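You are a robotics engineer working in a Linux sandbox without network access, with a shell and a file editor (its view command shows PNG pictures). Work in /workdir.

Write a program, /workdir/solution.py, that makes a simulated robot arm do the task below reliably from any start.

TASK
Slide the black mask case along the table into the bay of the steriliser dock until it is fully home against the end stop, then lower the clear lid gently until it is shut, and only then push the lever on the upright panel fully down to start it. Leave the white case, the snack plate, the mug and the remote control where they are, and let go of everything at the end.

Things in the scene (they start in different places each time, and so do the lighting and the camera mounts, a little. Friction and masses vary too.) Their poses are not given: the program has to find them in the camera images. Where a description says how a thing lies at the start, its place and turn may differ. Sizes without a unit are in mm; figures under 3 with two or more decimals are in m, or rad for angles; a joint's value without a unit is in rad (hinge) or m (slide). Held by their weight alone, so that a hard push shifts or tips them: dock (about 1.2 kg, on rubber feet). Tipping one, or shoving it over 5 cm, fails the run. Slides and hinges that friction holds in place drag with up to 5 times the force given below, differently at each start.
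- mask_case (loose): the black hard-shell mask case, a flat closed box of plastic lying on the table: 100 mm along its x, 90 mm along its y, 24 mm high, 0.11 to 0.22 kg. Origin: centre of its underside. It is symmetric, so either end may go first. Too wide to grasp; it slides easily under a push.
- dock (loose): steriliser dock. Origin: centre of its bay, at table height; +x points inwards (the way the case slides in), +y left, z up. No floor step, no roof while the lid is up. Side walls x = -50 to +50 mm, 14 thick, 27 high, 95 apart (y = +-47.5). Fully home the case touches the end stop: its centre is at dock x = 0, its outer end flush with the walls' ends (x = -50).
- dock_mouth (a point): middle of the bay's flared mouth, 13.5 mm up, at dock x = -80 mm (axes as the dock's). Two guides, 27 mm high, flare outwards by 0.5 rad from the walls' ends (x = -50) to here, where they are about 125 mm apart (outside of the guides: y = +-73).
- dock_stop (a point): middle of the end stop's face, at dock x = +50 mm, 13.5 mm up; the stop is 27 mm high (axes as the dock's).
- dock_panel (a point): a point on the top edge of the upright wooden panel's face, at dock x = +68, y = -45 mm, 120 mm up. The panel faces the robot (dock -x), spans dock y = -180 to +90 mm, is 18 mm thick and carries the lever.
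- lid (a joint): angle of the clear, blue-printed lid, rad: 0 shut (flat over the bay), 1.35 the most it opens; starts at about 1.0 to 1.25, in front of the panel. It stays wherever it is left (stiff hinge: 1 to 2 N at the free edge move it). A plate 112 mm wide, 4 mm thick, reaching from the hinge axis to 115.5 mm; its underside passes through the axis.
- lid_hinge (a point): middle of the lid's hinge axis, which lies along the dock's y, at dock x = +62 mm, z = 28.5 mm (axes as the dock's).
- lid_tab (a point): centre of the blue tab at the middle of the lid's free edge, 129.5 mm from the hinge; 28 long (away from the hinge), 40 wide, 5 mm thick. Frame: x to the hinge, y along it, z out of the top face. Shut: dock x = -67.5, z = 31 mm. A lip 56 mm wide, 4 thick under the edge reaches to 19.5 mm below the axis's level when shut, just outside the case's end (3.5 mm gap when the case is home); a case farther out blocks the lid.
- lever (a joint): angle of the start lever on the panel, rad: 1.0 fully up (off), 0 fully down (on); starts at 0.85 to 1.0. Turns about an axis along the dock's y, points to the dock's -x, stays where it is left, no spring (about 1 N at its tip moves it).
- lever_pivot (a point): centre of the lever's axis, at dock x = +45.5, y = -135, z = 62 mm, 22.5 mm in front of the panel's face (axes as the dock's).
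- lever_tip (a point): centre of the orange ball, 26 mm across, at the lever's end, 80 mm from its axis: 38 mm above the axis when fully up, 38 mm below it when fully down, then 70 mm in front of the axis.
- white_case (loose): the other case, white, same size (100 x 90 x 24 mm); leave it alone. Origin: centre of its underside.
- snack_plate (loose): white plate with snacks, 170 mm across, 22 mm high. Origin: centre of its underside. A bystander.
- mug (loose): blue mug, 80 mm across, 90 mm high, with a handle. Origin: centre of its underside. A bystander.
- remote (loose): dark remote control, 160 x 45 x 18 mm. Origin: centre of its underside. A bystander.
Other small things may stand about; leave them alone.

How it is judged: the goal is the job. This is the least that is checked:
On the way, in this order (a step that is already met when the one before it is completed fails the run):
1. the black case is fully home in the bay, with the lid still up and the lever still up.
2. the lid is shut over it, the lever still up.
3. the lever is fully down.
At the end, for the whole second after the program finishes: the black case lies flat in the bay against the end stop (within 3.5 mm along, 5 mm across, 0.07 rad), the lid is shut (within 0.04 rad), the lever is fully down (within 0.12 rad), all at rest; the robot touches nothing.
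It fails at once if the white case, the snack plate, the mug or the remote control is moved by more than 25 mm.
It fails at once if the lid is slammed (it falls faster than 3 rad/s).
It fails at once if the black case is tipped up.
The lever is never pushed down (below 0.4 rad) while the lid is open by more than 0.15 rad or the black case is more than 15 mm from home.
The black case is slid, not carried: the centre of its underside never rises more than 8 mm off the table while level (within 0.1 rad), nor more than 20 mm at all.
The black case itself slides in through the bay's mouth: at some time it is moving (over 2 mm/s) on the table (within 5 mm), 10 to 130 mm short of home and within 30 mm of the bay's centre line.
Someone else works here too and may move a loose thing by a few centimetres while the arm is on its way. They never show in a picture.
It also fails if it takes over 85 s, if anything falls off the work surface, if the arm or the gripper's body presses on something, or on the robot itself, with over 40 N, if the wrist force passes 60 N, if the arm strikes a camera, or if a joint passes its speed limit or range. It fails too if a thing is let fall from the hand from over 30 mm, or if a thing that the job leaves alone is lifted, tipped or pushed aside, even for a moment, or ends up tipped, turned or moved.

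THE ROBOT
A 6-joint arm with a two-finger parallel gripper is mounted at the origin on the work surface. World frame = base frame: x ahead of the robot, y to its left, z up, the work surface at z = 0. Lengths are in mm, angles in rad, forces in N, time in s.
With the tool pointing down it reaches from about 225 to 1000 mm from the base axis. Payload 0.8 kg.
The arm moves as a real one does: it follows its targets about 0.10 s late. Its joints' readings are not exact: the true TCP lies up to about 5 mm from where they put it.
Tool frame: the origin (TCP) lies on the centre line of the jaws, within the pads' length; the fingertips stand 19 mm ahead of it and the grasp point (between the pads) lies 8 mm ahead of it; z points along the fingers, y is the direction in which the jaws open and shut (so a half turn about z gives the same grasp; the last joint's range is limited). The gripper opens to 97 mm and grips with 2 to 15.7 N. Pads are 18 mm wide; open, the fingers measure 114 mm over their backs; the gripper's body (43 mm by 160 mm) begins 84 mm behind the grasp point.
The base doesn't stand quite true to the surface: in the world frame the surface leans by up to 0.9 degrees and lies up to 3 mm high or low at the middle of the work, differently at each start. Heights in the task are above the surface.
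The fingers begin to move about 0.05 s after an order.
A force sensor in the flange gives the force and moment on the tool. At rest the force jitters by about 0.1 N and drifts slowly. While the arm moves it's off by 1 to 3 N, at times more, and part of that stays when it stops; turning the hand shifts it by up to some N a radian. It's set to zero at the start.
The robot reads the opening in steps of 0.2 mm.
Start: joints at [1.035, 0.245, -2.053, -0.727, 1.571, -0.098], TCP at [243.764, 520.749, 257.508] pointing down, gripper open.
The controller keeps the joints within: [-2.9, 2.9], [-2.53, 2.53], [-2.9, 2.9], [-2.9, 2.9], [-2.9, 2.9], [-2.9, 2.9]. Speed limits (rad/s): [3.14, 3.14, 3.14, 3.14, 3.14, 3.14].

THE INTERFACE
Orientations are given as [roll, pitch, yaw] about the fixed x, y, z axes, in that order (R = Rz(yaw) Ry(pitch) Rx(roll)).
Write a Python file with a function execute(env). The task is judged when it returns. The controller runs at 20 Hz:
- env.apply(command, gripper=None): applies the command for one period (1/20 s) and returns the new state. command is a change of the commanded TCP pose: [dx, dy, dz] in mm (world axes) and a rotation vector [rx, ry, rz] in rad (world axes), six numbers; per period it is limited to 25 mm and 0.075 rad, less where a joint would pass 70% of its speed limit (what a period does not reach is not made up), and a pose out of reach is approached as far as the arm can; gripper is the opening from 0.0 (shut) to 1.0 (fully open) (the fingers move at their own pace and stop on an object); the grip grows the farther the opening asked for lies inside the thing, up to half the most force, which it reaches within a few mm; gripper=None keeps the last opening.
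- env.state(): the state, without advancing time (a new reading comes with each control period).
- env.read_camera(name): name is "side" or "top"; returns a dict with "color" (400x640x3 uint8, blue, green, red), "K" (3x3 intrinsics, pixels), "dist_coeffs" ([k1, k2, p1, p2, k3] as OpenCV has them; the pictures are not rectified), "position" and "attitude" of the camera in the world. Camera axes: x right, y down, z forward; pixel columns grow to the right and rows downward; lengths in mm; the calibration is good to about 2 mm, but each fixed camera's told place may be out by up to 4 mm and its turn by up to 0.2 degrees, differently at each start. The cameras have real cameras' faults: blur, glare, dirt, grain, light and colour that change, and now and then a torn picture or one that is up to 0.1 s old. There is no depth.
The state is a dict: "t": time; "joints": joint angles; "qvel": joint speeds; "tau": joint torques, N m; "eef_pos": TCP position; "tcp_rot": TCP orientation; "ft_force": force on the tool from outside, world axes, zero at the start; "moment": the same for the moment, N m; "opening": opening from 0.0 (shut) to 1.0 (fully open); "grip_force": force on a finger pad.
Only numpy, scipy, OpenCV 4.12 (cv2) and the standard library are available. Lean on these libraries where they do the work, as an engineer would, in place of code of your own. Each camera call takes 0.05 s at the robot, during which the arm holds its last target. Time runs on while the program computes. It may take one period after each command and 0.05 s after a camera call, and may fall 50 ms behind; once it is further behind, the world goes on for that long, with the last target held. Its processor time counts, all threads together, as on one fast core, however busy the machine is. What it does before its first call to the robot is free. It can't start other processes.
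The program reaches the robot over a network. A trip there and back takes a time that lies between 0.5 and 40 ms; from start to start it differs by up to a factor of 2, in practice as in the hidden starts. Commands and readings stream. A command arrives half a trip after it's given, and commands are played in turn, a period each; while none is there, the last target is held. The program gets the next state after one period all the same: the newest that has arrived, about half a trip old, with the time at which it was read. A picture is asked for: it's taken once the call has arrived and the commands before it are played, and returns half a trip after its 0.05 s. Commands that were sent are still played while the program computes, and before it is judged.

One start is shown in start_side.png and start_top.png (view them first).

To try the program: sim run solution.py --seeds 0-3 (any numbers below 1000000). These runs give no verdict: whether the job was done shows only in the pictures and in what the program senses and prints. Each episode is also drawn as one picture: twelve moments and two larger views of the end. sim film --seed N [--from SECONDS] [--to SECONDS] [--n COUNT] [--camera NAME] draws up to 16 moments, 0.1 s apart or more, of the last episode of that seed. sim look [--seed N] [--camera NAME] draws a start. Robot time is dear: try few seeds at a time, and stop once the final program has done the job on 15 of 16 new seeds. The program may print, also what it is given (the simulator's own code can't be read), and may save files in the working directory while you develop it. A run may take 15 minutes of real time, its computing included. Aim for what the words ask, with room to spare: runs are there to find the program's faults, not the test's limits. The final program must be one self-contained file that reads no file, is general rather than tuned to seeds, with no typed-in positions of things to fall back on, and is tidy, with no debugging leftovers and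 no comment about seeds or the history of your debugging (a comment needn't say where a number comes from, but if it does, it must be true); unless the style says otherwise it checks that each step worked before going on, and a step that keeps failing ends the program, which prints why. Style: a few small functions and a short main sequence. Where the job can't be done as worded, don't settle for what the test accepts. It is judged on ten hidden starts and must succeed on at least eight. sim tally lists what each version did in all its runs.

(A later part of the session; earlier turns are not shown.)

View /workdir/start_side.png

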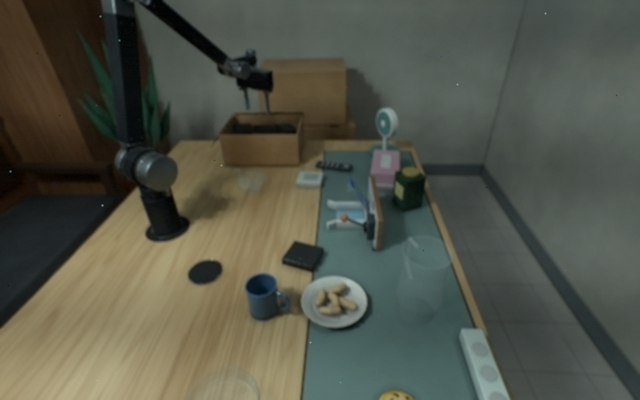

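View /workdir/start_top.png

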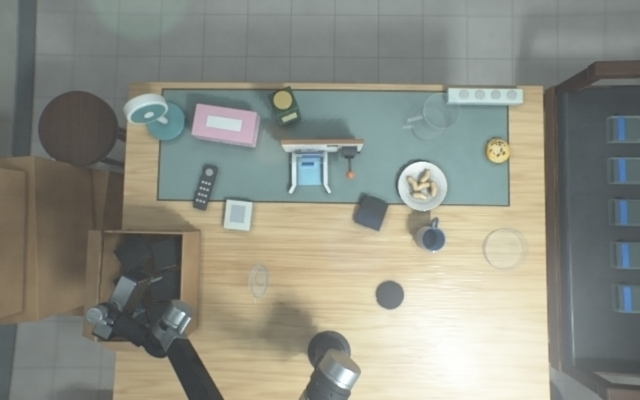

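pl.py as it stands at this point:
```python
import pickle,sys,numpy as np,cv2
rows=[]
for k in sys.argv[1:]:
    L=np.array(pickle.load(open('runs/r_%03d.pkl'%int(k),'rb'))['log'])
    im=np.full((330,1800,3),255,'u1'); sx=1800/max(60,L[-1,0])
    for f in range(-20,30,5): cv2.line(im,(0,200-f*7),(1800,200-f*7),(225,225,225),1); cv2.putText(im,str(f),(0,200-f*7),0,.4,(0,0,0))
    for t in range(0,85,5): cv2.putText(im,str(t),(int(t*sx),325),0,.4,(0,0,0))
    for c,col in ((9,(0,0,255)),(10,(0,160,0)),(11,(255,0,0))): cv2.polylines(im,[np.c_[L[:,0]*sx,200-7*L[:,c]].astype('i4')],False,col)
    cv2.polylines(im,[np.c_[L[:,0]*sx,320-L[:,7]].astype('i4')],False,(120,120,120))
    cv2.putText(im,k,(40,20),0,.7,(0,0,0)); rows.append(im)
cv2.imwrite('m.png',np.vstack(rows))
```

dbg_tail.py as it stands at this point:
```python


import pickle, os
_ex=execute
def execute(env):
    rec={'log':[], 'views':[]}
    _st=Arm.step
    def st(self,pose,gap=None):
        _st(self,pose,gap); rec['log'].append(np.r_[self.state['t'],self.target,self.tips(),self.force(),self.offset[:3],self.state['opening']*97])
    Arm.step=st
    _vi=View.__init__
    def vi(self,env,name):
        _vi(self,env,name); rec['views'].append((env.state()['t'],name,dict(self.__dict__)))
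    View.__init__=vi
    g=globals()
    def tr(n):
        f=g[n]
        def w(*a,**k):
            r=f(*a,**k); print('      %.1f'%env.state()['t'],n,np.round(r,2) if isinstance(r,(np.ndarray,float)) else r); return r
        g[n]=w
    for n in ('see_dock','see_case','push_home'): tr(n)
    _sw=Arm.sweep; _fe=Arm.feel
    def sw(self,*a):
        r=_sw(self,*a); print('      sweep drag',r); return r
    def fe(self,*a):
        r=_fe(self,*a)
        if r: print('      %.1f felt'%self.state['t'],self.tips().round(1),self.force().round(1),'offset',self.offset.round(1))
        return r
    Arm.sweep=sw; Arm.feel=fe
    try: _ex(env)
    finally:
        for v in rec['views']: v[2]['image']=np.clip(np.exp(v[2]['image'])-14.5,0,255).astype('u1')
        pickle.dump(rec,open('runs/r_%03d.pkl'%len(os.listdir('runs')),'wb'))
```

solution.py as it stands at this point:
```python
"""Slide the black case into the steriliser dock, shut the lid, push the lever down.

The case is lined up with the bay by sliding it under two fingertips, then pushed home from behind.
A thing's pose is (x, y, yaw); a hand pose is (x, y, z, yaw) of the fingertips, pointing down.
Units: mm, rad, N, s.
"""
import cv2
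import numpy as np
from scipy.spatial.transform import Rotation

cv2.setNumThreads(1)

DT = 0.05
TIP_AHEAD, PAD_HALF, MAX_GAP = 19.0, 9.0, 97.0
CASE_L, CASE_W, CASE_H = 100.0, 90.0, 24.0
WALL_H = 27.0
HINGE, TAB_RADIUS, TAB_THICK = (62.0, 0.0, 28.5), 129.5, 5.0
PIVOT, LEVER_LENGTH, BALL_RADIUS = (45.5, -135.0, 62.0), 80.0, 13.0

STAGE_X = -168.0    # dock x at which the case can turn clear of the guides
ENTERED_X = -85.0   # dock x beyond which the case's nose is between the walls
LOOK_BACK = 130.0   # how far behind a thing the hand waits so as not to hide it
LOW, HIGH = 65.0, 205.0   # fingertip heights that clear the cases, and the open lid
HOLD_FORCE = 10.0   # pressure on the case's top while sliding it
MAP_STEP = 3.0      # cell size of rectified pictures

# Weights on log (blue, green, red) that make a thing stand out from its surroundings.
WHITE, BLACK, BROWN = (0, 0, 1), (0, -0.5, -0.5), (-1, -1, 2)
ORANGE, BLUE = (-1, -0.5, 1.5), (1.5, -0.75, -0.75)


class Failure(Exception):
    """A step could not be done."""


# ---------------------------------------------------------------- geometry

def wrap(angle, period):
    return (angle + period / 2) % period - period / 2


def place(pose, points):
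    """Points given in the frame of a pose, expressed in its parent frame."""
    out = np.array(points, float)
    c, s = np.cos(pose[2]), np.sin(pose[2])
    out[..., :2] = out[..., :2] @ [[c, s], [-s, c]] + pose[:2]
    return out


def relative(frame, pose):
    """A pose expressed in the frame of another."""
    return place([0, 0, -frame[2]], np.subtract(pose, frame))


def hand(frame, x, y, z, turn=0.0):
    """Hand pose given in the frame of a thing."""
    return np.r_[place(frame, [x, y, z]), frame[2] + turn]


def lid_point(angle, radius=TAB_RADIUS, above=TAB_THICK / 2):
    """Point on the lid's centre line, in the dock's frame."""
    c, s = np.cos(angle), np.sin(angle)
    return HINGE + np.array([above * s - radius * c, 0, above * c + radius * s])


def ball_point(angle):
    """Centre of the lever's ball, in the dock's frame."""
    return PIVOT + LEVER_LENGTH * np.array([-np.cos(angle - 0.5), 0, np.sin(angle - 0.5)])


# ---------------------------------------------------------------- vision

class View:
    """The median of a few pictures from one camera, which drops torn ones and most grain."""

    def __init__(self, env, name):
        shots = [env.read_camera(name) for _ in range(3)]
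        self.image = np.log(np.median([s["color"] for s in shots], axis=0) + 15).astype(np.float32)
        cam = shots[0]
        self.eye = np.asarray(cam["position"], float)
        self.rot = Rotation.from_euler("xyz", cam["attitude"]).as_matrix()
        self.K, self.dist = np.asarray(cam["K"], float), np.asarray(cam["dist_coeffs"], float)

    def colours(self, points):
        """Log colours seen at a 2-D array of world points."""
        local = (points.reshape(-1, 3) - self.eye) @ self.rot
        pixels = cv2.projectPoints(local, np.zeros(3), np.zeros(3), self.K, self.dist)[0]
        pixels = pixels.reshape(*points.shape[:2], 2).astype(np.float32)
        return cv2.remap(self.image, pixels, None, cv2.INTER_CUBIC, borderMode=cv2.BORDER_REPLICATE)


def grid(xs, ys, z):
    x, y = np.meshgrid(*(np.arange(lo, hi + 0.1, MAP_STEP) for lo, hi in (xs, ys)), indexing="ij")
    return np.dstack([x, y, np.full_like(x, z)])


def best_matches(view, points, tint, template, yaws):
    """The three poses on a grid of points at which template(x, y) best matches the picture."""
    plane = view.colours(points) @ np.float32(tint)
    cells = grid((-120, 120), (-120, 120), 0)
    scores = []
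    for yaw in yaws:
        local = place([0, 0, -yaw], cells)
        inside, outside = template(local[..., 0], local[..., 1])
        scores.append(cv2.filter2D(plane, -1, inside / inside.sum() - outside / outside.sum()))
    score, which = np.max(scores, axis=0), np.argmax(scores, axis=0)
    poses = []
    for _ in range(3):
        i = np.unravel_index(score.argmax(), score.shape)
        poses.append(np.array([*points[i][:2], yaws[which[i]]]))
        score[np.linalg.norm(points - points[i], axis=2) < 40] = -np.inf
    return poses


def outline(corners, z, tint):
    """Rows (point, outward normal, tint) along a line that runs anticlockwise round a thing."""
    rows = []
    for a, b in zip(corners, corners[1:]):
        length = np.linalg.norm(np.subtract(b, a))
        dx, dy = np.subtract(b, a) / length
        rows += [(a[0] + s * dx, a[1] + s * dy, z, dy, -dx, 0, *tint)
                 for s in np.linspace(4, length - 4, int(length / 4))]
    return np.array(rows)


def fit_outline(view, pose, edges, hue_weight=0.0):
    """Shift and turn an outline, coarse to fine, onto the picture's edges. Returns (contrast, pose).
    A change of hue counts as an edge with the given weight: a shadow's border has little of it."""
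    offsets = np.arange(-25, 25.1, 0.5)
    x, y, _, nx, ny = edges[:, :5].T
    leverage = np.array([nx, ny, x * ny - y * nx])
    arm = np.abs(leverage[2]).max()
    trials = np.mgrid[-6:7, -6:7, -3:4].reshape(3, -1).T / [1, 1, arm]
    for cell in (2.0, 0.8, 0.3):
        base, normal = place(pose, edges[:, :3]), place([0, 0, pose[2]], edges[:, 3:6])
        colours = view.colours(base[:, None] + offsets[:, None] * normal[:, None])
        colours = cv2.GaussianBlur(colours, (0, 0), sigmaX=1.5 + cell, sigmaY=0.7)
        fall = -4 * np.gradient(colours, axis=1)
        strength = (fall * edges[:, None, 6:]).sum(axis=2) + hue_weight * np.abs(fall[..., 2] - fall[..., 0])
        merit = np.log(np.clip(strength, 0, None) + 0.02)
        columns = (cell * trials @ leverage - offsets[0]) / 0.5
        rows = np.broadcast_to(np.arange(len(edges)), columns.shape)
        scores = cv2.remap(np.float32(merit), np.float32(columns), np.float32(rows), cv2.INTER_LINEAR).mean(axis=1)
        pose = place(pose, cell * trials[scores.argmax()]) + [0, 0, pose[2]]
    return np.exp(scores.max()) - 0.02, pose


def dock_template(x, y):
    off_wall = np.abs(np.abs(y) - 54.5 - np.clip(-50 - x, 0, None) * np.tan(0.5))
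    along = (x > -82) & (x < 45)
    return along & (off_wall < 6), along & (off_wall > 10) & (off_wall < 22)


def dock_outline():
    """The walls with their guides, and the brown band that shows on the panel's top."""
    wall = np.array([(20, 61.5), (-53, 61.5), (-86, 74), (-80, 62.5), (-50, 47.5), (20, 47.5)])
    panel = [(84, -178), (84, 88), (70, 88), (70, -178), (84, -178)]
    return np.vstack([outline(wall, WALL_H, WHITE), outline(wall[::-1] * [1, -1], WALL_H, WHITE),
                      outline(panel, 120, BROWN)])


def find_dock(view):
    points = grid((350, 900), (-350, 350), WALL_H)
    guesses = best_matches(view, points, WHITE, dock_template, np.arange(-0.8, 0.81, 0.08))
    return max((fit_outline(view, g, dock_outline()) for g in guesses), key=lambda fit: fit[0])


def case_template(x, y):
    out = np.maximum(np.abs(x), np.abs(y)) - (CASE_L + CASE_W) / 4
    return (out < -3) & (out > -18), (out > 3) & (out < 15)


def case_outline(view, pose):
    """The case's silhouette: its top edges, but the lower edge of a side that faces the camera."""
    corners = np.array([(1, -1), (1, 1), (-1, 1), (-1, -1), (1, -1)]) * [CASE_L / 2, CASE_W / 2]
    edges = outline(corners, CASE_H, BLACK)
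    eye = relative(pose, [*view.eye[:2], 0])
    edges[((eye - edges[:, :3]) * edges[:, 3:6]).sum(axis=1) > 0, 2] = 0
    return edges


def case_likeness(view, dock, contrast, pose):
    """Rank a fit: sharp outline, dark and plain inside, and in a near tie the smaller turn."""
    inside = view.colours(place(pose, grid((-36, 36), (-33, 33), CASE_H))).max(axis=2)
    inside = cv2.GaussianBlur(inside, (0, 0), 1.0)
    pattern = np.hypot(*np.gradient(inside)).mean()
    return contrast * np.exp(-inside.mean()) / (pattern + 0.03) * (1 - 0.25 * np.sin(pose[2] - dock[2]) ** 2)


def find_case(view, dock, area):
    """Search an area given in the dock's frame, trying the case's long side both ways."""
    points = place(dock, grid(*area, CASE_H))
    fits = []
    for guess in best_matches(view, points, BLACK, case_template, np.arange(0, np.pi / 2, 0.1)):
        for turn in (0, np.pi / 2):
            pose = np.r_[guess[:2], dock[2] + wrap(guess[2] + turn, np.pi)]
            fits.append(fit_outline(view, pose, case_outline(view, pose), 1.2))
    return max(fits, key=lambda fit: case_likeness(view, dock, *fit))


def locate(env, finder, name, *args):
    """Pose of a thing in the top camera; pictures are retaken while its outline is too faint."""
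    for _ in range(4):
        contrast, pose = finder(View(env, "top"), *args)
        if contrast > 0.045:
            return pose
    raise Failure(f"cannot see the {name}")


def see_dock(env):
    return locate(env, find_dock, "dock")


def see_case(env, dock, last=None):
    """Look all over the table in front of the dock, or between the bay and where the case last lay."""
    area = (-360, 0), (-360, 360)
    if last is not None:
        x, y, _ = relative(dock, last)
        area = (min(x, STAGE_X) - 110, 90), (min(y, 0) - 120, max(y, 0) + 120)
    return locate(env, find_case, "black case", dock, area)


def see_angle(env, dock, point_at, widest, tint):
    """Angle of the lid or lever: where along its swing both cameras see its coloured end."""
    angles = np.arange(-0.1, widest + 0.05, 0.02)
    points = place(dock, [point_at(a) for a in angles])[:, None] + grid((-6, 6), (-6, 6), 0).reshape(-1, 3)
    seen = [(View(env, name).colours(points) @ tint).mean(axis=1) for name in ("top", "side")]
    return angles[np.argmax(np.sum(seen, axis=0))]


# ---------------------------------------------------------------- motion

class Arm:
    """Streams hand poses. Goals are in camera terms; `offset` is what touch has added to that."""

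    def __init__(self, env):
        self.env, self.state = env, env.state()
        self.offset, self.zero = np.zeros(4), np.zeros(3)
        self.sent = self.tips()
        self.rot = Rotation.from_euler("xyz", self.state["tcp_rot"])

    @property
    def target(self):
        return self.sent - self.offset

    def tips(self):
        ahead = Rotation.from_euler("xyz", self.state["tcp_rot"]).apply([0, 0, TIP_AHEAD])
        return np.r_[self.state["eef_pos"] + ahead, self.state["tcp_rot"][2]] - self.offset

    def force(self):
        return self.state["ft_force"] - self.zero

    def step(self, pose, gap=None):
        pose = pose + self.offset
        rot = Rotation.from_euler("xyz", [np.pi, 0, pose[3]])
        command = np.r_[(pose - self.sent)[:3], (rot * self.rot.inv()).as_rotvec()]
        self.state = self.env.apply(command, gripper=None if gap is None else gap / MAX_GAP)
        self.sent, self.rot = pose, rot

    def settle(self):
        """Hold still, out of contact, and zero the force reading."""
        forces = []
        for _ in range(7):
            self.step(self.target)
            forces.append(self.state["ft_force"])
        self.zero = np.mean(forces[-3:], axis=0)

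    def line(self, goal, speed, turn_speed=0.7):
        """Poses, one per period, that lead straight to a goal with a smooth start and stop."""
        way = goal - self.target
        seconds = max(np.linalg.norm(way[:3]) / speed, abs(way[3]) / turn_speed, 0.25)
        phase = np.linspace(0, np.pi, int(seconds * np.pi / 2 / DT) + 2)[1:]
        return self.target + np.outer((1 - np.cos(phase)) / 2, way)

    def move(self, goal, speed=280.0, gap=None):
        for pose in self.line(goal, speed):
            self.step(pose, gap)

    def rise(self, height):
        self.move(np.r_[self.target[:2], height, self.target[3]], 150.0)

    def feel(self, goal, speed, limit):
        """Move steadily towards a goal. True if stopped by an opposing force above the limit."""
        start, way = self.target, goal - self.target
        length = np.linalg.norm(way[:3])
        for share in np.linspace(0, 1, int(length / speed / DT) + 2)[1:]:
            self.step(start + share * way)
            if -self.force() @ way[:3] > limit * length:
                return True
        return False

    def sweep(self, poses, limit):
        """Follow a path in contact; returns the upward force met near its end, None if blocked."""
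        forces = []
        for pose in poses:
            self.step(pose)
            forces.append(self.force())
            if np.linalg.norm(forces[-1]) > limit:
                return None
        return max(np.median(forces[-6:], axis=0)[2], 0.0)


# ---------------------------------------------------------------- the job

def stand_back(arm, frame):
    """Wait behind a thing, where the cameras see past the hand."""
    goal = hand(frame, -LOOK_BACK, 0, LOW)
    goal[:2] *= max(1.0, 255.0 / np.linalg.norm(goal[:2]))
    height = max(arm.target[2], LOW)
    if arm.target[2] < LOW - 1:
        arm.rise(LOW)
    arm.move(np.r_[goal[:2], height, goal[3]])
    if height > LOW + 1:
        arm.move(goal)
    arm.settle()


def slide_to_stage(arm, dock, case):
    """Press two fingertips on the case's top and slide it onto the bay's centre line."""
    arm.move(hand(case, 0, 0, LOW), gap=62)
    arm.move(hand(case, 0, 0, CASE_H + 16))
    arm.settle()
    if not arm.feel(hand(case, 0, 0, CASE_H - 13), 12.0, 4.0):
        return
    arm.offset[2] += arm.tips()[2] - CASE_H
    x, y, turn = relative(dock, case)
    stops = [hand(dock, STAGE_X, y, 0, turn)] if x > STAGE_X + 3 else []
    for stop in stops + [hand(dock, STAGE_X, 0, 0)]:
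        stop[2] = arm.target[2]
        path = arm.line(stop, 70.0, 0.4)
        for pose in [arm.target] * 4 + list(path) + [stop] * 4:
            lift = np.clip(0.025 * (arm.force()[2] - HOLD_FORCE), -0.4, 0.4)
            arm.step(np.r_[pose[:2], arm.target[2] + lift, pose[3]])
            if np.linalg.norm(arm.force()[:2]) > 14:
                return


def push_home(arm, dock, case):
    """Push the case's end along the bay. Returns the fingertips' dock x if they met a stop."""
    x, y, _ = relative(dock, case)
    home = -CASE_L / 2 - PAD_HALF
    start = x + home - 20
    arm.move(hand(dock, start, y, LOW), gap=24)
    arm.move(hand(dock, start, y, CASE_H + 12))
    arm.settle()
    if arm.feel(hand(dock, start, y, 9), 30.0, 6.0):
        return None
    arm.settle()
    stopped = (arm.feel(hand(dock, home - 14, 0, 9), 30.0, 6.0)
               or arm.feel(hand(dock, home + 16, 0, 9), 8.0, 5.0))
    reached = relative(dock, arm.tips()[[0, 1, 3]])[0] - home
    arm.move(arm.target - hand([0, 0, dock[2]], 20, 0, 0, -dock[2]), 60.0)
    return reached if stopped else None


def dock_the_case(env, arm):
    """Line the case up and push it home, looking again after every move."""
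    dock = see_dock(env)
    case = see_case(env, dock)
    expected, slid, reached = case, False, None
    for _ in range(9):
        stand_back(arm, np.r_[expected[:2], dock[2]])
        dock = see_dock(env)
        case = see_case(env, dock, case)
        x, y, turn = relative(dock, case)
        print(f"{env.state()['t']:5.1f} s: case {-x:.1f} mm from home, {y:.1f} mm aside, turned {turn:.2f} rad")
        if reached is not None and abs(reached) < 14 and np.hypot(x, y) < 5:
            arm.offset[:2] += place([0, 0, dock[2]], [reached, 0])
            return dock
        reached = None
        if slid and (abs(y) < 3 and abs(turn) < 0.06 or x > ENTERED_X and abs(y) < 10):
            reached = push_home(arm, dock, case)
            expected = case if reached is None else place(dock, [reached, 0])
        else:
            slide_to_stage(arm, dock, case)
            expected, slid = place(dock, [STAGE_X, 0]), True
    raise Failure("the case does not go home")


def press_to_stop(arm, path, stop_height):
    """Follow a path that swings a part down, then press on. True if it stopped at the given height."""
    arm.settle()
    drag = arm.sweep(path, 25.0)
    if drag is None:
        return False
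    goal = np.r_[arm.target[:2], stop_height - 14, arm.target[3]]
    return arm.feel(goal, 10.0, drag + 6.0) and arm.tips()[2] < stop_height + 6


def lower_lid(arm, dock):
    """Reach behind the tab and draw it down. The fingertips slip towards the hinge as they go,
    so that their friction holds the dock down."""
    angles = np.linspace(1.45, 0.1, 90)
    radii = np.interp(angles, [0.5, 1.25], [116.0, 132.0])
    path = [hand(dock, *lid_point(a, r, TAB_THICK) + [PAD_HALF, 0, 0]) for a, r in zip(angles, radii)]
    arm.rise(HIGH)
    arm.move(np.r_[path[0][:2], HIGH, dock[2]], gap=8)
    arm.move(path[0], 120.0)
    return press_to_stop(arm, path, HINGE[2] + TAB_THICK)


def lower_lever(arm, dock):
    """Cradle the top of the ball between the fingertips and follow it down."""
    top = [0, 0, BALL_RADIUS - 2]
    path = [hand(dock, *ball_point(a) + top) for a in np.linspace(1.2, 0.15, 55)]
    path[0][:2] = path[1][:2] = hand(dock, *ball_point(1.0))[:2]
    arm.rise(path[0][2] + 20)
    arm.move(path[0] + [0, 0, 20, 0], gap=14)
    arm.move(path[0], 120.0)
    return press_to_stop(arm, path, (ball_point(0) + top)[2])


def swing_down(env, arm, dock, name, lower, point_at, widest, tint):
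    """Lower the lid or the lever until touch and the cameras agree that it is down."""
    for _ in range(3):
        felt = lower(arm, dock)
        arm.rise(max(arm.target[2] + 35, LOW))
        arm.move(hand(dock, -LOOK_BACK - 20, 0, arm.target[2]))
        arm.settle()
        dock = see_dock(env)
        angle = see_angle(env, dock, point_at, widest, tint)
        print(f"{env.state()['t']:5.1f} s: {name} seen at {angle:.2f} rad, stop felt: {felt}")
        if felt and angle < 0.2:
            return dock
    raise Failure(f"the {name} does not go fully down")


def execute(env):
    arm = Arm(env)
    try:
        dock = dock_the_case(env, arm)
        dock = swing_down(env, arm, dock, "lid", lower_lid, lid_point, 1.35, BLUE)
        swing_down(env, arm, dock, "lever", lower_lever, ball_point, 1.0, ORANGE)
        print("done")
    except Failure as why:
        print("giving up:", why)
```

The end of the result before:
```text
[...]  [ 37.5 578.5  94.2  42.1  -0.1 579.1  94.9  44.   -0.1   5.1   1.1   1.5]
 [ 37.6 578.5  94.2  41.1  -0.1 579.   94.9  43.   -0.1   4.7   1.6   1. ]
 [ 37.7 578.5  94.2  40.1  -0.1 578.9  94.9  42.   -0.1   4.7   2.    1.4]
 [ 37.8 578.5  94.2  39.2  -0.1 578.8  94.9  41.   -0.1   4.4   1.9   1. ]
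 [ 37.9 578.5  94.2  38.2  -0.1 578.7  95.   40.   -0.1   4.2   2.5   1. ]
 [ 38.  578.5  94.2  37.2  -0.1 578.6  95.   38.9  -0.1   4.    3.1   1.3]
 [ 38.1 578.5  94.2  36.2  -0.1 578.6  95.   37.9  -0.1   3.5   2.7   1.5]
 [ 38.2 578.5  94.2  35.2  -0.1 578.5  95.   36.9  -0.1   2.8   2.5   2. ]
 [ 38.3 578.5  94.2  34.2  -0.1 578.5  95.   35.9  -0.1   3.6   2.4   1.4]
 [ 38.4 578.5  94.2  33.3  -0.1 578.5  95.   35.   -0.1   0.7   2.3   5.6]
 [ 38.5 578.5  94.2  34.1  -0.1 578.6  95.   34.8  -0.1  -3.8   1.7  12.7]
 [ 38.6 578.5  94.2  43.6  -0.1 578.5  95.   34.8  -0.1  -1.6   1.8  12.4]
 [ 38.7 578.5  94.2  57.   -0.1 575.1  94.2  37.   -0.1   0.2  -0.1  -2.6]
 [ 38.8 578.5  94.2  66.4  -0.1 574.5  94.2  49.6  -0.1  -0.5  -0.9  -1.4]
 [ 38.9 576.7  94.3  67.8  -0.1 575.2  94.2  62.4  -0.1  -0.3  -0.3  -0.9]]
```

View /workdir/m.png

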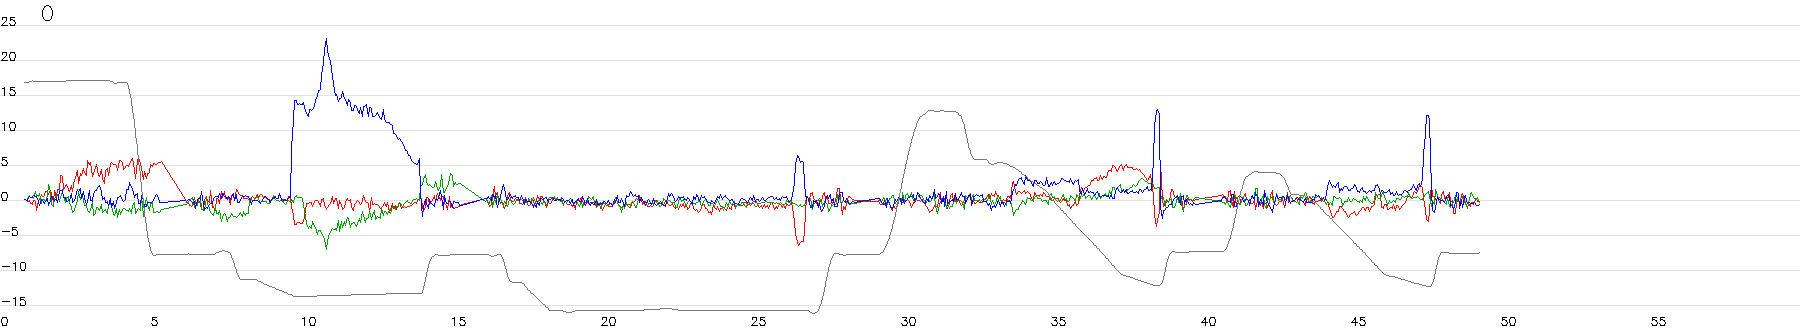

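```bash
cd /workdir; python3 - <<'E'
s=open('solution.py').read()
s=s.replace("[0.5, 1.25], [116.0, 132.0]","[0.1, 1.25], [122.0, 133.0]")
s=s.replace("HOLD_FORCE = 10.0 ","HOLD_FORCE = 9.0  ").replace("arm.line(stop, 70.0, 0.4)","arm.line(stop, 55.0, 0.4)")
s=s.replace("y, 9), 30.0","y, PUSH_Z), 30.0").replace("0, 9), ","0, PUSH_Z), ")
s=s.replace("MAP_STEP = 3.0 ","PUSH_Z = 11.0       # fingertip height while pushing the case's end\nMAP_STEP = 3.0 ")
s=s.replace("arm.move(arm.target - hand([0, 0, dock[2]], 20, 0, 0, -dock[2]), 60.0)","arm.move(hand(dock, home + reached - 15, 0, PUSH_Z + 4), 60.0)")
s=s.replace("CASE_H - 13), 12.0, 4.0","CASE_H - 13), 10.0, 3.5")
open('solution.py','w').write(s)
E
sed -i 's/^_ex=execute/_ex=execute; np.set_printoptions(suppress=True)/' dbg_tail.py
cat solution.py dbg_tail.py > dbg.py; for s in 22 12 11 3; do sim run dbg.py --seeds $s; done; python3 pl.py 1 2 3 4
```

View /workdir/m.png

```text
seed 22: stopped at 85.00 s: out of time (85.0 s, 3.27 s of it while the program computed)
  peaks (forces smoothed over 0.04 s; joint_speed as a share of its limit): {'wrist_N': 24.36, 'joint_speed': 0.48}
  printed:
          0.5 see_dock [586.95 -81.78   0.06]
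          0.8 see_case [448.13 111.12   0.13]
          5.0 see_dock [586.95 -81.78   0.06]
          5.3 see_case [448.33 111.06   0.12]
      5.3 s: case 126.0 mm from home, 201.3 mm aside, turned 0.06 rad
          8.4 felt [449.2 111.5  25.7   0.1] [-2.   0.5  4.6] offset [0. 0. 0. 0.]
          18.1 see_dock [586.95 -81.78   0.06]
          18.4 see_case [419.38 -89.59   0.04]
     18.4 s: case 167.7 mm from home, 2.9 mm aside, turned -0.03 rad
          28.7 felt [529.9 -85.2  11.7   0.1] [-5.7 -1.1  5.1] offset [0.  0.  1.7 0. ]
          29.2 push_home 1.81
          30.9 see_dock [586.95 -81.78   0.06]
          31.2 see_case [564.8  -83.44   0.01]
     31.2 s: case 22.2 mm from home, -0.2 mm aside, turned -0.06 rad
          36.7 felt [530.1 -85.1  11.6   0.1] [-5.7 -0.5  6.9] offset [0.  0.  1.7 0. ]
          37.2 push_home 2.01
          39.0 see_dock [587.35 -81.72   0.06]
          39.3 see_case [564.21 -83.39   0.02]
     39.3 s: case 23.2 mm from home, -0.2 mm aside, turned -0.04 rad
          44.9 felt [530.2 -84.9  11.6   0.1] [-6.7 -0.8  6.8] offset [0.  0.  1.7 0. ]
          45.3 push_home 1.78
          47.0 see_dock [587.05 -81.74   0.06]
          47.3 see_case [564.2  -83.3    0.02]
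     47.3 s: case 22.9 mm from home, -0.2 mm aside, turned -0.04 rad
          52.9 felt [530.4 -84.8  11.6   0.1] [-5.7 -0.4  6.3] offset [0.  0.  1.7 0. ]
          53.4 push_home 2.24
          55.1 see_dock [587.35 -81.72   0.06]
          55.4 see_case [564.2  -83.21   0.02]
     55.4 s: case 23.2 mm from home, -0.1 mm aside, turned -0.04 rad
          61.0 felt [530.5 -84.8  11.7   0.1] [-5.1 -0.2  4.6] offset [0.  0.  1.7 0. ]
          61.4 push_home 2.02
          63.2 see_dock [587.35 -81.72   0.06]
          63.5 see_case [564.5  -83.41   0.01]
     63.5 s: case 22.9 mm from home, -0.3 mm aside, turned -0.05 rad
          69.1 felt [530.5 -84.8  11.7   0.1] [-5.4 -0.3  6. ] offset [0.  0.  1.7 0. ]
          69.5 push_home 2.04
          71.3 see_dock [587.35 -81.72   0.06]
          71.6 see_case [564.21 -83.33   0.01]
     71.6 s: case 23.2 mm from home, -0.2 mm aside, turned -0.05 rad
          77.2 felt [530.5 -84.8  11.6   0.1] [-6.4 -0.3  7.4] offset [0.  0.  1.7 0. ]
          77.6 push_home 2.08
          79.3 see_dock [587.35 -81.72   0.06]
          79.6 see_case [564.5  -83.23   0.02]
     79.6 s: case 22.9 mm from home, -0.1 mm aside, turned -0.04 rad
seed 22 drawn, picture: /workdir/pics/film_27_22.png
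1 run
seed 12: ran (69.08 s, 3.21 s of it while the program computed)
  peaks (forces smoothed over 0.04 s; joint_speed as a share of its limit): {'wrist_N': 28.13, 'joint_speed': 0.6}
  printed:
          0.5 see_dock [609.99  94.91  -0.1 ]
          0.8 see_case [ 402.77 -123.32    0.15]
          6.1 see_dock [609.99  94.91  -0.1 ]
          6.4 see_case [ 402.63 -123.21    0.15]
      6.4 s: case 185.6 mm from home, -236.9 mm aside, turned 0.25 rad
          9.3 felt [ 403.4 -122.9   28.2    0.2] [-0.4  0.9  5.6] offset [0. 0. 0. 0.]
          18.5 see_dock [609.99  94.91  -0.1 ]
          18.8 see_case [436.93 101.78  -0.05]
     18.8 s: case 172.9 mm from home, -9.7 mm aside, turned 0.05 rad
          22.3 felt [437.3 102.2  22.5  -0. ] [-2.1  0.3  5.2] offset [0.  0.  4.2 0. ]
          25.0 see_dock [609.99  94.91  -0.09]
          25.3 see_case [438.43 105.87  -0.07]
     25.3 s: case 171.8 mm from home, -5.2 mm aside, turned 0.02 rad
          28.6 felt [439.2 106.3  24.   -0.1] [-0.6  0.1  4.2] offset [0.  0.  2.7 0. ]
          31.4 see_dock [609.99  94.91  -0.09]
          31.7 see_case [438.67 106.26  -0.08]
     31.7 s: case 171.6 mm from home, -4.7 mm aside, turned 0.01 rad
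          35.0 felt [439.4 106.7  24.   -0.1] [-1.5  0.9  4. ] offset [0.  0.  2.7 0. ]
          37.7 see_dock [609.99  94.91  -0.09]
          38.1 see_case [438.57 106.63  -0.1 ]
     38.1 s: case 171.8 mm from home, -4.4 mm aside, turned -0.01 rad
          41.4 felt [439.3 107.1  24.   -0.1] [-0.7  0.4  3.7] offset [0.  0.  2.7 0. ]
          44.1 see_dock [609.88  94.88  -0.1 ]
          44.5 see_case [438.93 106.49  -0.1 ]
     44.5 s: case 171.3 mm from home, -4.8 mm aside, turned -0.01 rad
          47.8 felt [439.7 107.   24.   -0.1] [-1.2  0.   4.7] offset [0.  0.  2.6 0. ]
          50.6 see_dock [609.99  94.91  -0.09]
          50.9 see_case [438.33 106.9   -0.09]
     50.9 s: case 172.0 mm from home, -4.1 mm aside, turned 0.01 rad
          54.2 felt [439.1 107.4  24.   -0.1] [-1.2  0.4  4.6] offset [0.  0.  2.6 0. ]
          56.9 see_dock [609.99  94.91  -0.09]
          57.2 see_case [439.02 106.64  -0.1 ]
     57.2 s: case 171.3 mm from home, -4.3 mm aside, turned -0.00 rad
          60.5 felt [439.7 107.1  24.   -0.1] [-1.3  0.6  4.5] offset [0.  0.  2.6 0. ]
          63.3 see_dock [609.88  94.88  -0.1 ]
          63.7 see_case [438.69 106.34  -0.1 ]
     63.7 s: case 171.5 mm from home, -5.0 mm aside, turned -0.00 rad
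          67.0 felt [439.4 106.8  24.   -0.1] [-1.5  0.2  4.4] offset [0.  0.  2.6 0. ]
    giving up: the case does not go home
seed 12 drawn, picture: /workdir/pics/film_28_12.png
1 run
seed 11: ran (54.19 s, 2.16 s of it while the program computed)
  peaks (forces smoothed over 0.04 s; joint_speed as a share of its limit): {'wrist_N': 22.57, 'joint_speed': 0.42}
  printed:
          0.9 see_dock [632.3  -98.18  -0.01]
          1.3 see_case [469.78 133.95   0.14]
          5.6 see_dock [632.59 -98.48  -0.01]
          6.0 see_case [469.4  133.95   0.14]
      6.0 s: case 165.5 mm from home, 230.8 mm aside, turned 0.15 rad
          9.4 felt [469.7 134.3  23.4   0.1] [-1.3  0.5  3.6] offset [0. 0. 0. 0.]
          18.3 see_dock [632.6  -98.18  -0.01]
          18.6 see_case [463.82 -94.63  -0.01]
     18.6 s: case 168.8 mm from home, 2.2 mm aside, turned 0.00 rad
          29.5 felt [579.7 -97.4  11.6  -0. ] [-5.8 -0.2  5.9] offset [ 0.   0.  -0.6  0. ]
          30.0 push_home 6.05
          31.8 see_dock [632.59 -98.78  -0.01]
          32.1 see_case [633.38 -99.59  -0.01]
     32.1 s: case -0.8 mm from home, -0.8 mm aside, turned 0.00 rad
          sweep drag 3.976045082139552
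          41.4 felt [583.  -97.9  35.6  -0. ] [-8.4  0.9 12.2] offset [ 6.  -0.1 -0.6  0. ]
          43.2 see_dock [632.79 -98.78  -0.01]
     43.6 s: lid seen at 0.02 rad, stop felt: True
          sweep drag 3.0001653593828665
          50.2 felt [ 602.8 -233.7   36.9   -0. ] [-6.  -1.1 10.5] offset [ 6.  -0.1 -0.6  0. ]
          52.4 see_dock [634.29 -98.8   -0.02]
     52.9 s: lever seen at -0.04 rad, stop felt: True
    done
seed 11 drawn, picture: /workdir/pics/film_29_11.png
1 run
seed 3: ran (81.03 s, 3.38 s of it while the program computed)
  peaks (forces smoothed over 0.04 s; joint_speed as a share of its limit): {'wrist_N': 16.95, 'joint_speed': 0.43}; upsets: ['mask_case was moved 25 mm at 2.7 s']
  printed:
          0.5 see_dock [643.97 -19.7    0.09]
          0.8 see_case [485.18  83.73  -0.43]
          5.4 see_dock [644.19 -19.75   0.09]
          5.7 see_case [471.76 105.04  -0.44]
      5.7 s: case 160.3 mm from home, 140.0 mm aside, turned -0.53 rad
          9.4 felt [472.1 105.5  24.5  -0.4] [-2.1 -0.4  4.5] offset [0. 0. 0. 0.]
          16.6 see_dock [644.27 -19.67   0.09]
          17.0 see_case [471.67 -26.99   0.05]
     17.0 s: case 172.5 mm from home, 8.8 mm aside, turned -0.04 rad
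          20.4 felt [472.2 -26.4  22.8   0. ] [-3.2  0.7  7.7] offset [0.  0.  0.5 0. ]
          23.2 see_dock [643.97 -19.7    0.09]
          23.6 see_case [475.68 -32.5    0.04]
     23.6 s: case 168.8 mm from home, 2.6 mm aside, turned -0.05 rad
          33.8 felt [586.3 -24.7  11.7   0.1] [-5.3 -0.9  4.5] offset [ 0.   0.  -0.7  0. ]
          34.3 push_home 1.12
          36.0 see_dock [644.19 -19.75   0.09]
          36.4 see_case [629.41 -20.31   0.09]
     36.4 s: case 14.8 mm from home, 0.8 mm aside, turned 0.00 rad
          41.5 felt [586.4 -24.7  11.7   0.1] [-5.  -0.5  4.5] offset [ 0.   0.  -0.7  0. ]
          41.9 push_home 1.03
          43.7 see_dock [644.19 -19.75   0.09]
          44.0 see_case [629.78 -20.27   0.09]
     44.0 s: case 14.4 mm from home, 0.8 mm aside, turned 0.00 rad
          49.1 felt [586.6 -24.7  11.6   0.1] [-5.8 -0.6  6.5] offset [ 0.   0.  -0.7  0. ]
          49.6 push_home 1.16
          51.3 see_dock [644.99 -19.68   0.09]
          51.6 see_case [630.16 -20.43   0.08]
     51.6 s: case 14.8 mm from home, 0.5 mm aside, turned -0.00 rad
          56.7 felt [586.7 -24.4  11.6   0.1] [-5.4 -0.7  5.5] offset [ 0.   0.  -0.7  0. ]
          57.1 push_home 0.51
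          58.9 see_dock [644.99 -19.68   0.09]
          59.2 see_case [630.2  -20.47   0.08]
     59.2 s: case 14.8 mm from home, 0.5 mm aside, turned -0.01 rad
          64.2 felt [586.8 -24.3  11.6   0.1] [-5.3 -1.1  5.1] offset [ 0.   0.  -0.7  0. ]
          64.7 push_home 0.61
          66.4 see_dock [644.99 -19.68   0.09]
          66.7 see_case [630.8  -20.41   0.09]
     66.7 s: case 14.2 mm from home, 0.5 mm aside, turned 0.01 rad
          71.8 felt [586.8 -24.3  11.6   0.1] [-5.7 -0.2  5.1] offset [ 0.   0.  -0.7  0. ]
          72.2 push_home 0.61
          73.9 see_dock [644.99 -19.68   0.09]
          74.2 see_case [630.8  -20.41   0.09]
     74.2 s: case 14.2 mm from home, 0.5 mm aside, turned 0.00 rad
          79.3 felt [586.8 -24.3  11.6   0.1] [-5.8 -0.8  5.2] offset [ 0.   0.  -0.7  0. ]
          79.7 push_home 0.62
    giving up: the case does not go home
seed 3 drawn, picture: /workdir/pics/film_30_3.png
1 run
```

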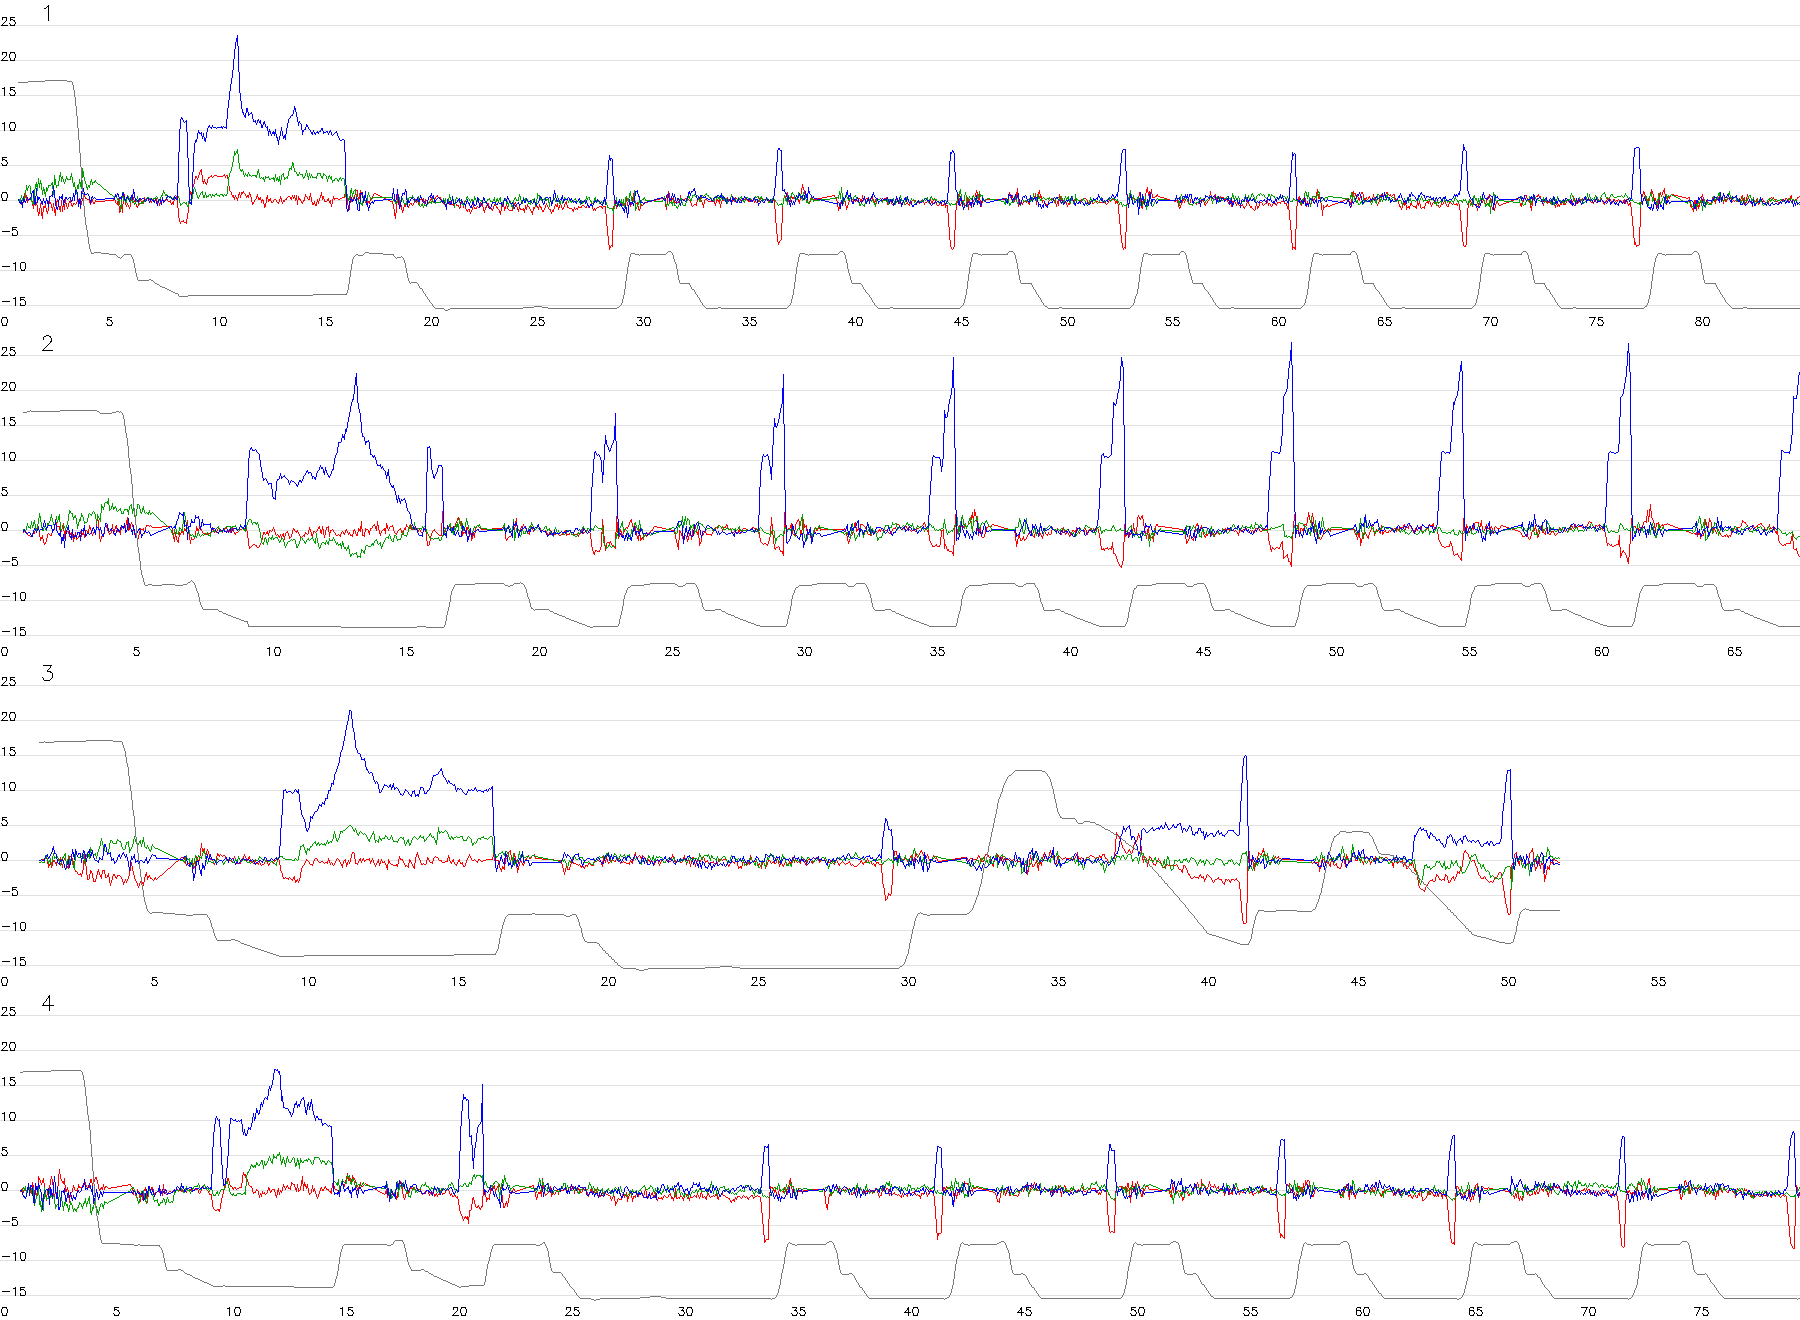

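```bash
cd /workdir; cat > bay.py <<'E'
import pickle,sys,numpy as np,cv2
from solution import *
def mk(d):
    v=View.__new__(View); v.__dict__.update(d); v.image=np.log(d['image']+15.).astype('f4'); return v
def g(x0,x1,y0,y1,z,s):
    X,Y=np.meshgrid(np.arange(x1,x0,-s),np.arange(y1,y0,-s),indexing='ij'); return np.dstack([X,Y,X*0+z])
if __name__=='__main__':
  im=[]
  for k,t in ((0,28),(1,30),(3,31),(4,35)):
    r=pickle.load(open('runs/r_%03d.pkl'%k,'rb')); v=mk([x for x in r['views'] if x[0]>t][0][2]); D=find_dock(v)[1]
    o=np.clip(np.exp(v.colours(place(D,g(-130,100,-90,90,24,.4))))-15,0,255).astype('u1')
    for x in(-50,50):
      for y in (-45,45): cv2.circle(o,(int((90-y)/.4),int((100-x)/.4)),2,(0,0,255),-1)
    im.append(o)
  cv2.imwrite('m.png',np.hstack(im))
E
python3 bay.py; python3 -c "
import pickle,numpy as np;np.set_printoptions(suppress=True,precision=2,linewidth=200)
L=np.array(pickle.load(open('runs/r_002.pkl','rb'))['log'])
print(L[(L[:,0]>9)&(L[:,0]<17)][::4,:12]); print(L[(L[:,0]>34.8)&(L[:,0]<36.3)][:,:12])"
```

View /workdir/m.png

```text
[[   9.01  402.63 -123.21   29.      0.15  403.14 -122.78   30.87    0.15   -0.13   -0.01    0.27]
 [   9.21  402.63 -123.21   27.      0.15  403.1  -122.75   28.86    0.15    0.1     0.09    0.71]
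 [   9.41  402.63 -123.21   21.77    0.15  403.96 -123.23   23.87    0.15   -2.62    1.52   11.24]
 [   9.61  402.65 -123.09   22.01    0.15  404.08 -123.29   23.86    0.15   -2.19    1.12   11.52]
 [   9.81  402.82 -122.09   22.23    0.15  404.06 -123.26   23.85    0.16   -2.04   -0.47    9.37]
 [  10.01  403.16 -120.1    22.14    0.15  404.42 -122.17   23.85    0.15   -0.67   -1.11    7.31]
 [  10.21  403.67 -117.14   21.92    0.15  405.1  -119.84   23.84    0.15   -0.23   -1.36    6.6 ]
 [  10.41  404.34 -113.24   21.54    0.14  406.21 -116.58   23.81    0.15   -0.85   -1.13    6.61]
 [  10.61  405.17 -108.42   21.37    0.14  407.75 -112.59   23.74    0.14   -1.     -1.28    7.38]
 [  10.81  406.14 -102.72   21.22    0.13  409.29 -107.57   23.71    0.14   -0.26   -1.85    7.28]
 [  11.01  407.26  -96.21   21.02    0.13  411.01 -101.68   23.67    0.13   -0.22   -1.48    6.99]
 [  11.21  408.51  -88.92   20.8     0.12  412.85  -94.98   23.61    0.12   -0.05   -2.52    6.24]
 [  11.41  409.88  -80.93   20.57    0.11  414.75  -87.49   23.55    0.12   -0.84   -1.44    7.52]
 [  11.61  411.35  -72.3    20.47    0.1   416.56  -79.21   23.49    0.11   -0.52   -1.25    8.09]
 [  11.81  412.93  -63.11   20.36    0.09  418.21  -70.22   23.44    0.1    -0.15   -1.41    7.68]
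 [  12.01  414.59  -53.43   20.24    0.08  419.68  -60.75   23.35    0.09    0.48   -2.62    8.7 ]
 [  12.21  416.32  -43.34   20.23    0.07  420.98  -50.64   23.3     0.08   -1.07   -1.97    7.9 ]
 [  12.41  418.1   -32.94   20.15    0.06  422.08  -40.07   23.24    0.07   -0.99   -1.27    7.55]
 [  12.61  419.92  -22.31   20.06    0.05  422.86  -29.37   23.13    0.05   -0.32   -1.42   10.09]
 [  12.81  421.77  -11.55   20.28    0.04  423.98  -18.77   23.01    0.04   -0.87   -1.99   12.52]
 [  13.01  423.62   -0.73   20.67    0.02  425.88   -8.11   22.91    0.03   -0.23   -2.47   14.34]
 [  13.21  425.46   10.03   21.29    0.01  427.86    2.57   22.83    0.02   -0.74   -3.79   17.37]
 [  13.41  427.28   20.66   22.26    0.    429.91   13.1    22.76    0.01   -0.83   -3.19   22.42]
 [  13.61  429.07   31.06   23.24   -0.01  430.68   23.96   22.74   -0.      1.16   -2.78   14.54]
 [  13.81  430.8    41.15   23.67   -0.02  431.48   34.53   22.7    -0.01    0.12   -2.22   12.7 ]
 [  14.01  432.45   50.83   24.     -0.03  432.67   44.6    22.67   -0.02    0.39   -1.96   10.63]
 [  14.21  434.03   60.02   24.13   -0.04  433.98   54.16   22.63   -0.03    1.21   -1.77    9.24]
 [  14.41  435.51   68.65   24.14   -0.05  435.37   63.17   22.6    -0.04   -0.06   -2.17    9.02]
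 [  14.61  436.88   76.64   24.08   -0.06  436.64   71.59   22.56   -0.05   -0.08   -1.18    8.58]
 [  14.81  438.13   83.92   23.88   -0.07  437.75   79.42   22.55   -0.06    0.2    -1.57    6.33]
 [  15.01  439.24   90.44   23.5    -0.07  438.67   86.57   22.53   -0.07   -0.03   -1.31    4.87]
 [  15.21  440.22   96.13   23.03   -0.08  439.61   93.12   22.53   -0.08    0.27   -0.85    4.53]
 [  15.41  441.04  100.95   22.51   -0.08  440.39   98.89   22.57   -0.08    0.21    0.61    2.55]
 [  15.61  441.71  104.86   21.76   -0.09  441.11  103.7    22.74   -0.09    0.31    1.13    0.08]
 [  15.81  442.22  107.82   20.86   -0.09  442.61  107.27   23.35   -0.09    0.04    0.22   -0.82]
 [  16.01  442.56  109.81   19.9    -0.09  443.42  109.75   23.13   -0.09    0.37    0.66   -0.13]
 [  16.21  442.73  110.8    19.71   -0.1   444.27  110.42   22.39   -0.1    -1.2    -1.27   11.53]
 [  16.41  442.75  110.93   19.7    -0.1   444.64  110.91   22.44   -0.1    -0.27   -1.24    7.89]
 [  16.61  442.75  110.93   23.98   -0.1   444.65  110.91   22.42   -0.1    -0.73   -1.32    9.27]
 [  16.81  442.75  110.93   49.33   -0.1   441.92  110.77   31.14   -0.1    -0.44    0.28   -1.12]]
[[ 34.85 438.67 106.26  23.5   -0.08 439.38 106.75  25.43  -0.08   0.62   0.24   0.16]
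 [ 34.9  438.67 106.26  23.    -0.08 439.35 106.75  24.92  -0.08  -0.15   0.37   0.54]
 [ 34.95 438.67 106.26  22.5   -0.08 439.34 106.75  24.42  -0.08   0.13   0.03   0.36]
 [ 35.   438.67 106.26  22.    -0.08 439.39 106.74  23.99  -0.08  -1.54   0.88   3.95]
 [ 35.05 438.67 106.26  21.89  -0.08 439.83 106.73  23.95  -0.08  -1.99   0.69   8.1 ]
 [ 35.1  438.67 106.26  21.86  -0.08 440.12 106.73  23.93  -0.08  -2.32   0.4   10.14]
 [ 35.15 438.67 106.26  21.89  -0.08 440.24 106.74  23.93  -0.08  -2.33   0.46  10.61]
 [ 35.2  438.67 106.26  21.93  -0.08 440.27 106.74  23.94  -0.08  -2.23  -0.11  10.35]
 [ 35.25 438.82 106.42  21.97  -0.08 440.27 106.74  23.93  -0.08  -2.01   0.06  10.37]
 [ 35.3  439.26 106.9   22.    -0.08 440.27 106.74  23.94  -0.08  -2.37  -0.09  10.34]
 [ 35.35 439.92 107.61  22.03  -0.08 440.26 106.74  23.94  -0.08  -2.36   0.03  10.43]
 [ 35.4  440.7  108.45  22.07  -0.09 440.28 106.75  23.94  -0.08  -1.99  -0.1    9.89]
 [ 35.45 441.47 109.29  22.09  -0.09 440.35 106.75  23.96  -0.08  -0.     0.15   8.32]
 [ 35.5  442.13 110.    22.08  -0.09 440.47 106.74  23.93  -0.09   0.13   0.38  10.66]
 [ 35.55 442.57 110.47  22.12  -0.09 440.69 106.7   23.86  -0.09  -2.67   1.43  17.1 ]
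 [ 35.6  442.73 110.64  22.32  -0.09 441.14 106.81  23.86  -0.09  -2.11   0.35  16.01]
 [ 35.65 442.73 110.64  22.5   -0.09 441.57 106.99  23.85  -0.1   -2.89  -0.69  16.15]
 [ 35.7  442.73 110.64  22.67  -0.09 441.82 107.09  23.85  -0.1   -2.85  -0.18  17.49]
 [ 35.75 442.73 110.64  22.89  -0.09 441.91 107.12  23.84  -0.1   -3.    -0.3   18.51]
 [ 35.8  442.73 110.64  23.12  -0.09 441.94 107.12  23.84  -0.1   -3.07  -0.14  19.56]
 [ 35.85 442.73 110.64  24.39  -0.09 441.95 107.13  23.83  -0.1   -3.24  -0.18  20.99]
 [ 35.9  442.73 110.64  28.02  -0.09 441.94 107.12  23.8   -0.1   -3.65   0.1   24.59]
 [ 35.95 442.73 110.64  33.59  -0.09 441.6  107.19  23.93  -0.1    2.18   0.75   7.33]
 [ 36.   442.73 110.64  40.43  -0.09 439.34 107.02  24.49  -0.1   -1.34   0.94  -1.47]
 [ 36.05 442.73 110.64  47.7   -0.09 438.62 106.93  28.13  -0.1    0.13   1.72  -1.16]
 [ 36.1  442.73 110.64  54.53  -0.09 438.45 106.91  34.04  -0.1   -0.28  -0.63  -1.42]
 [ 36.15 442.73 110.64  60.1   -0.09 438.34 106.89  40.99  -0.1    0.89   0.74  -0.27]
 [ 36.2  442.73 110.64  63.74  -0.09 438.21 106.89  47.93  -0.1    0.77   1.6    1.2 ]
 [ 36.25 442.73 110.64  65.    -0.09 438.08 106.87  53.9   -0.1    0.12   2.14   0.24]]
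```

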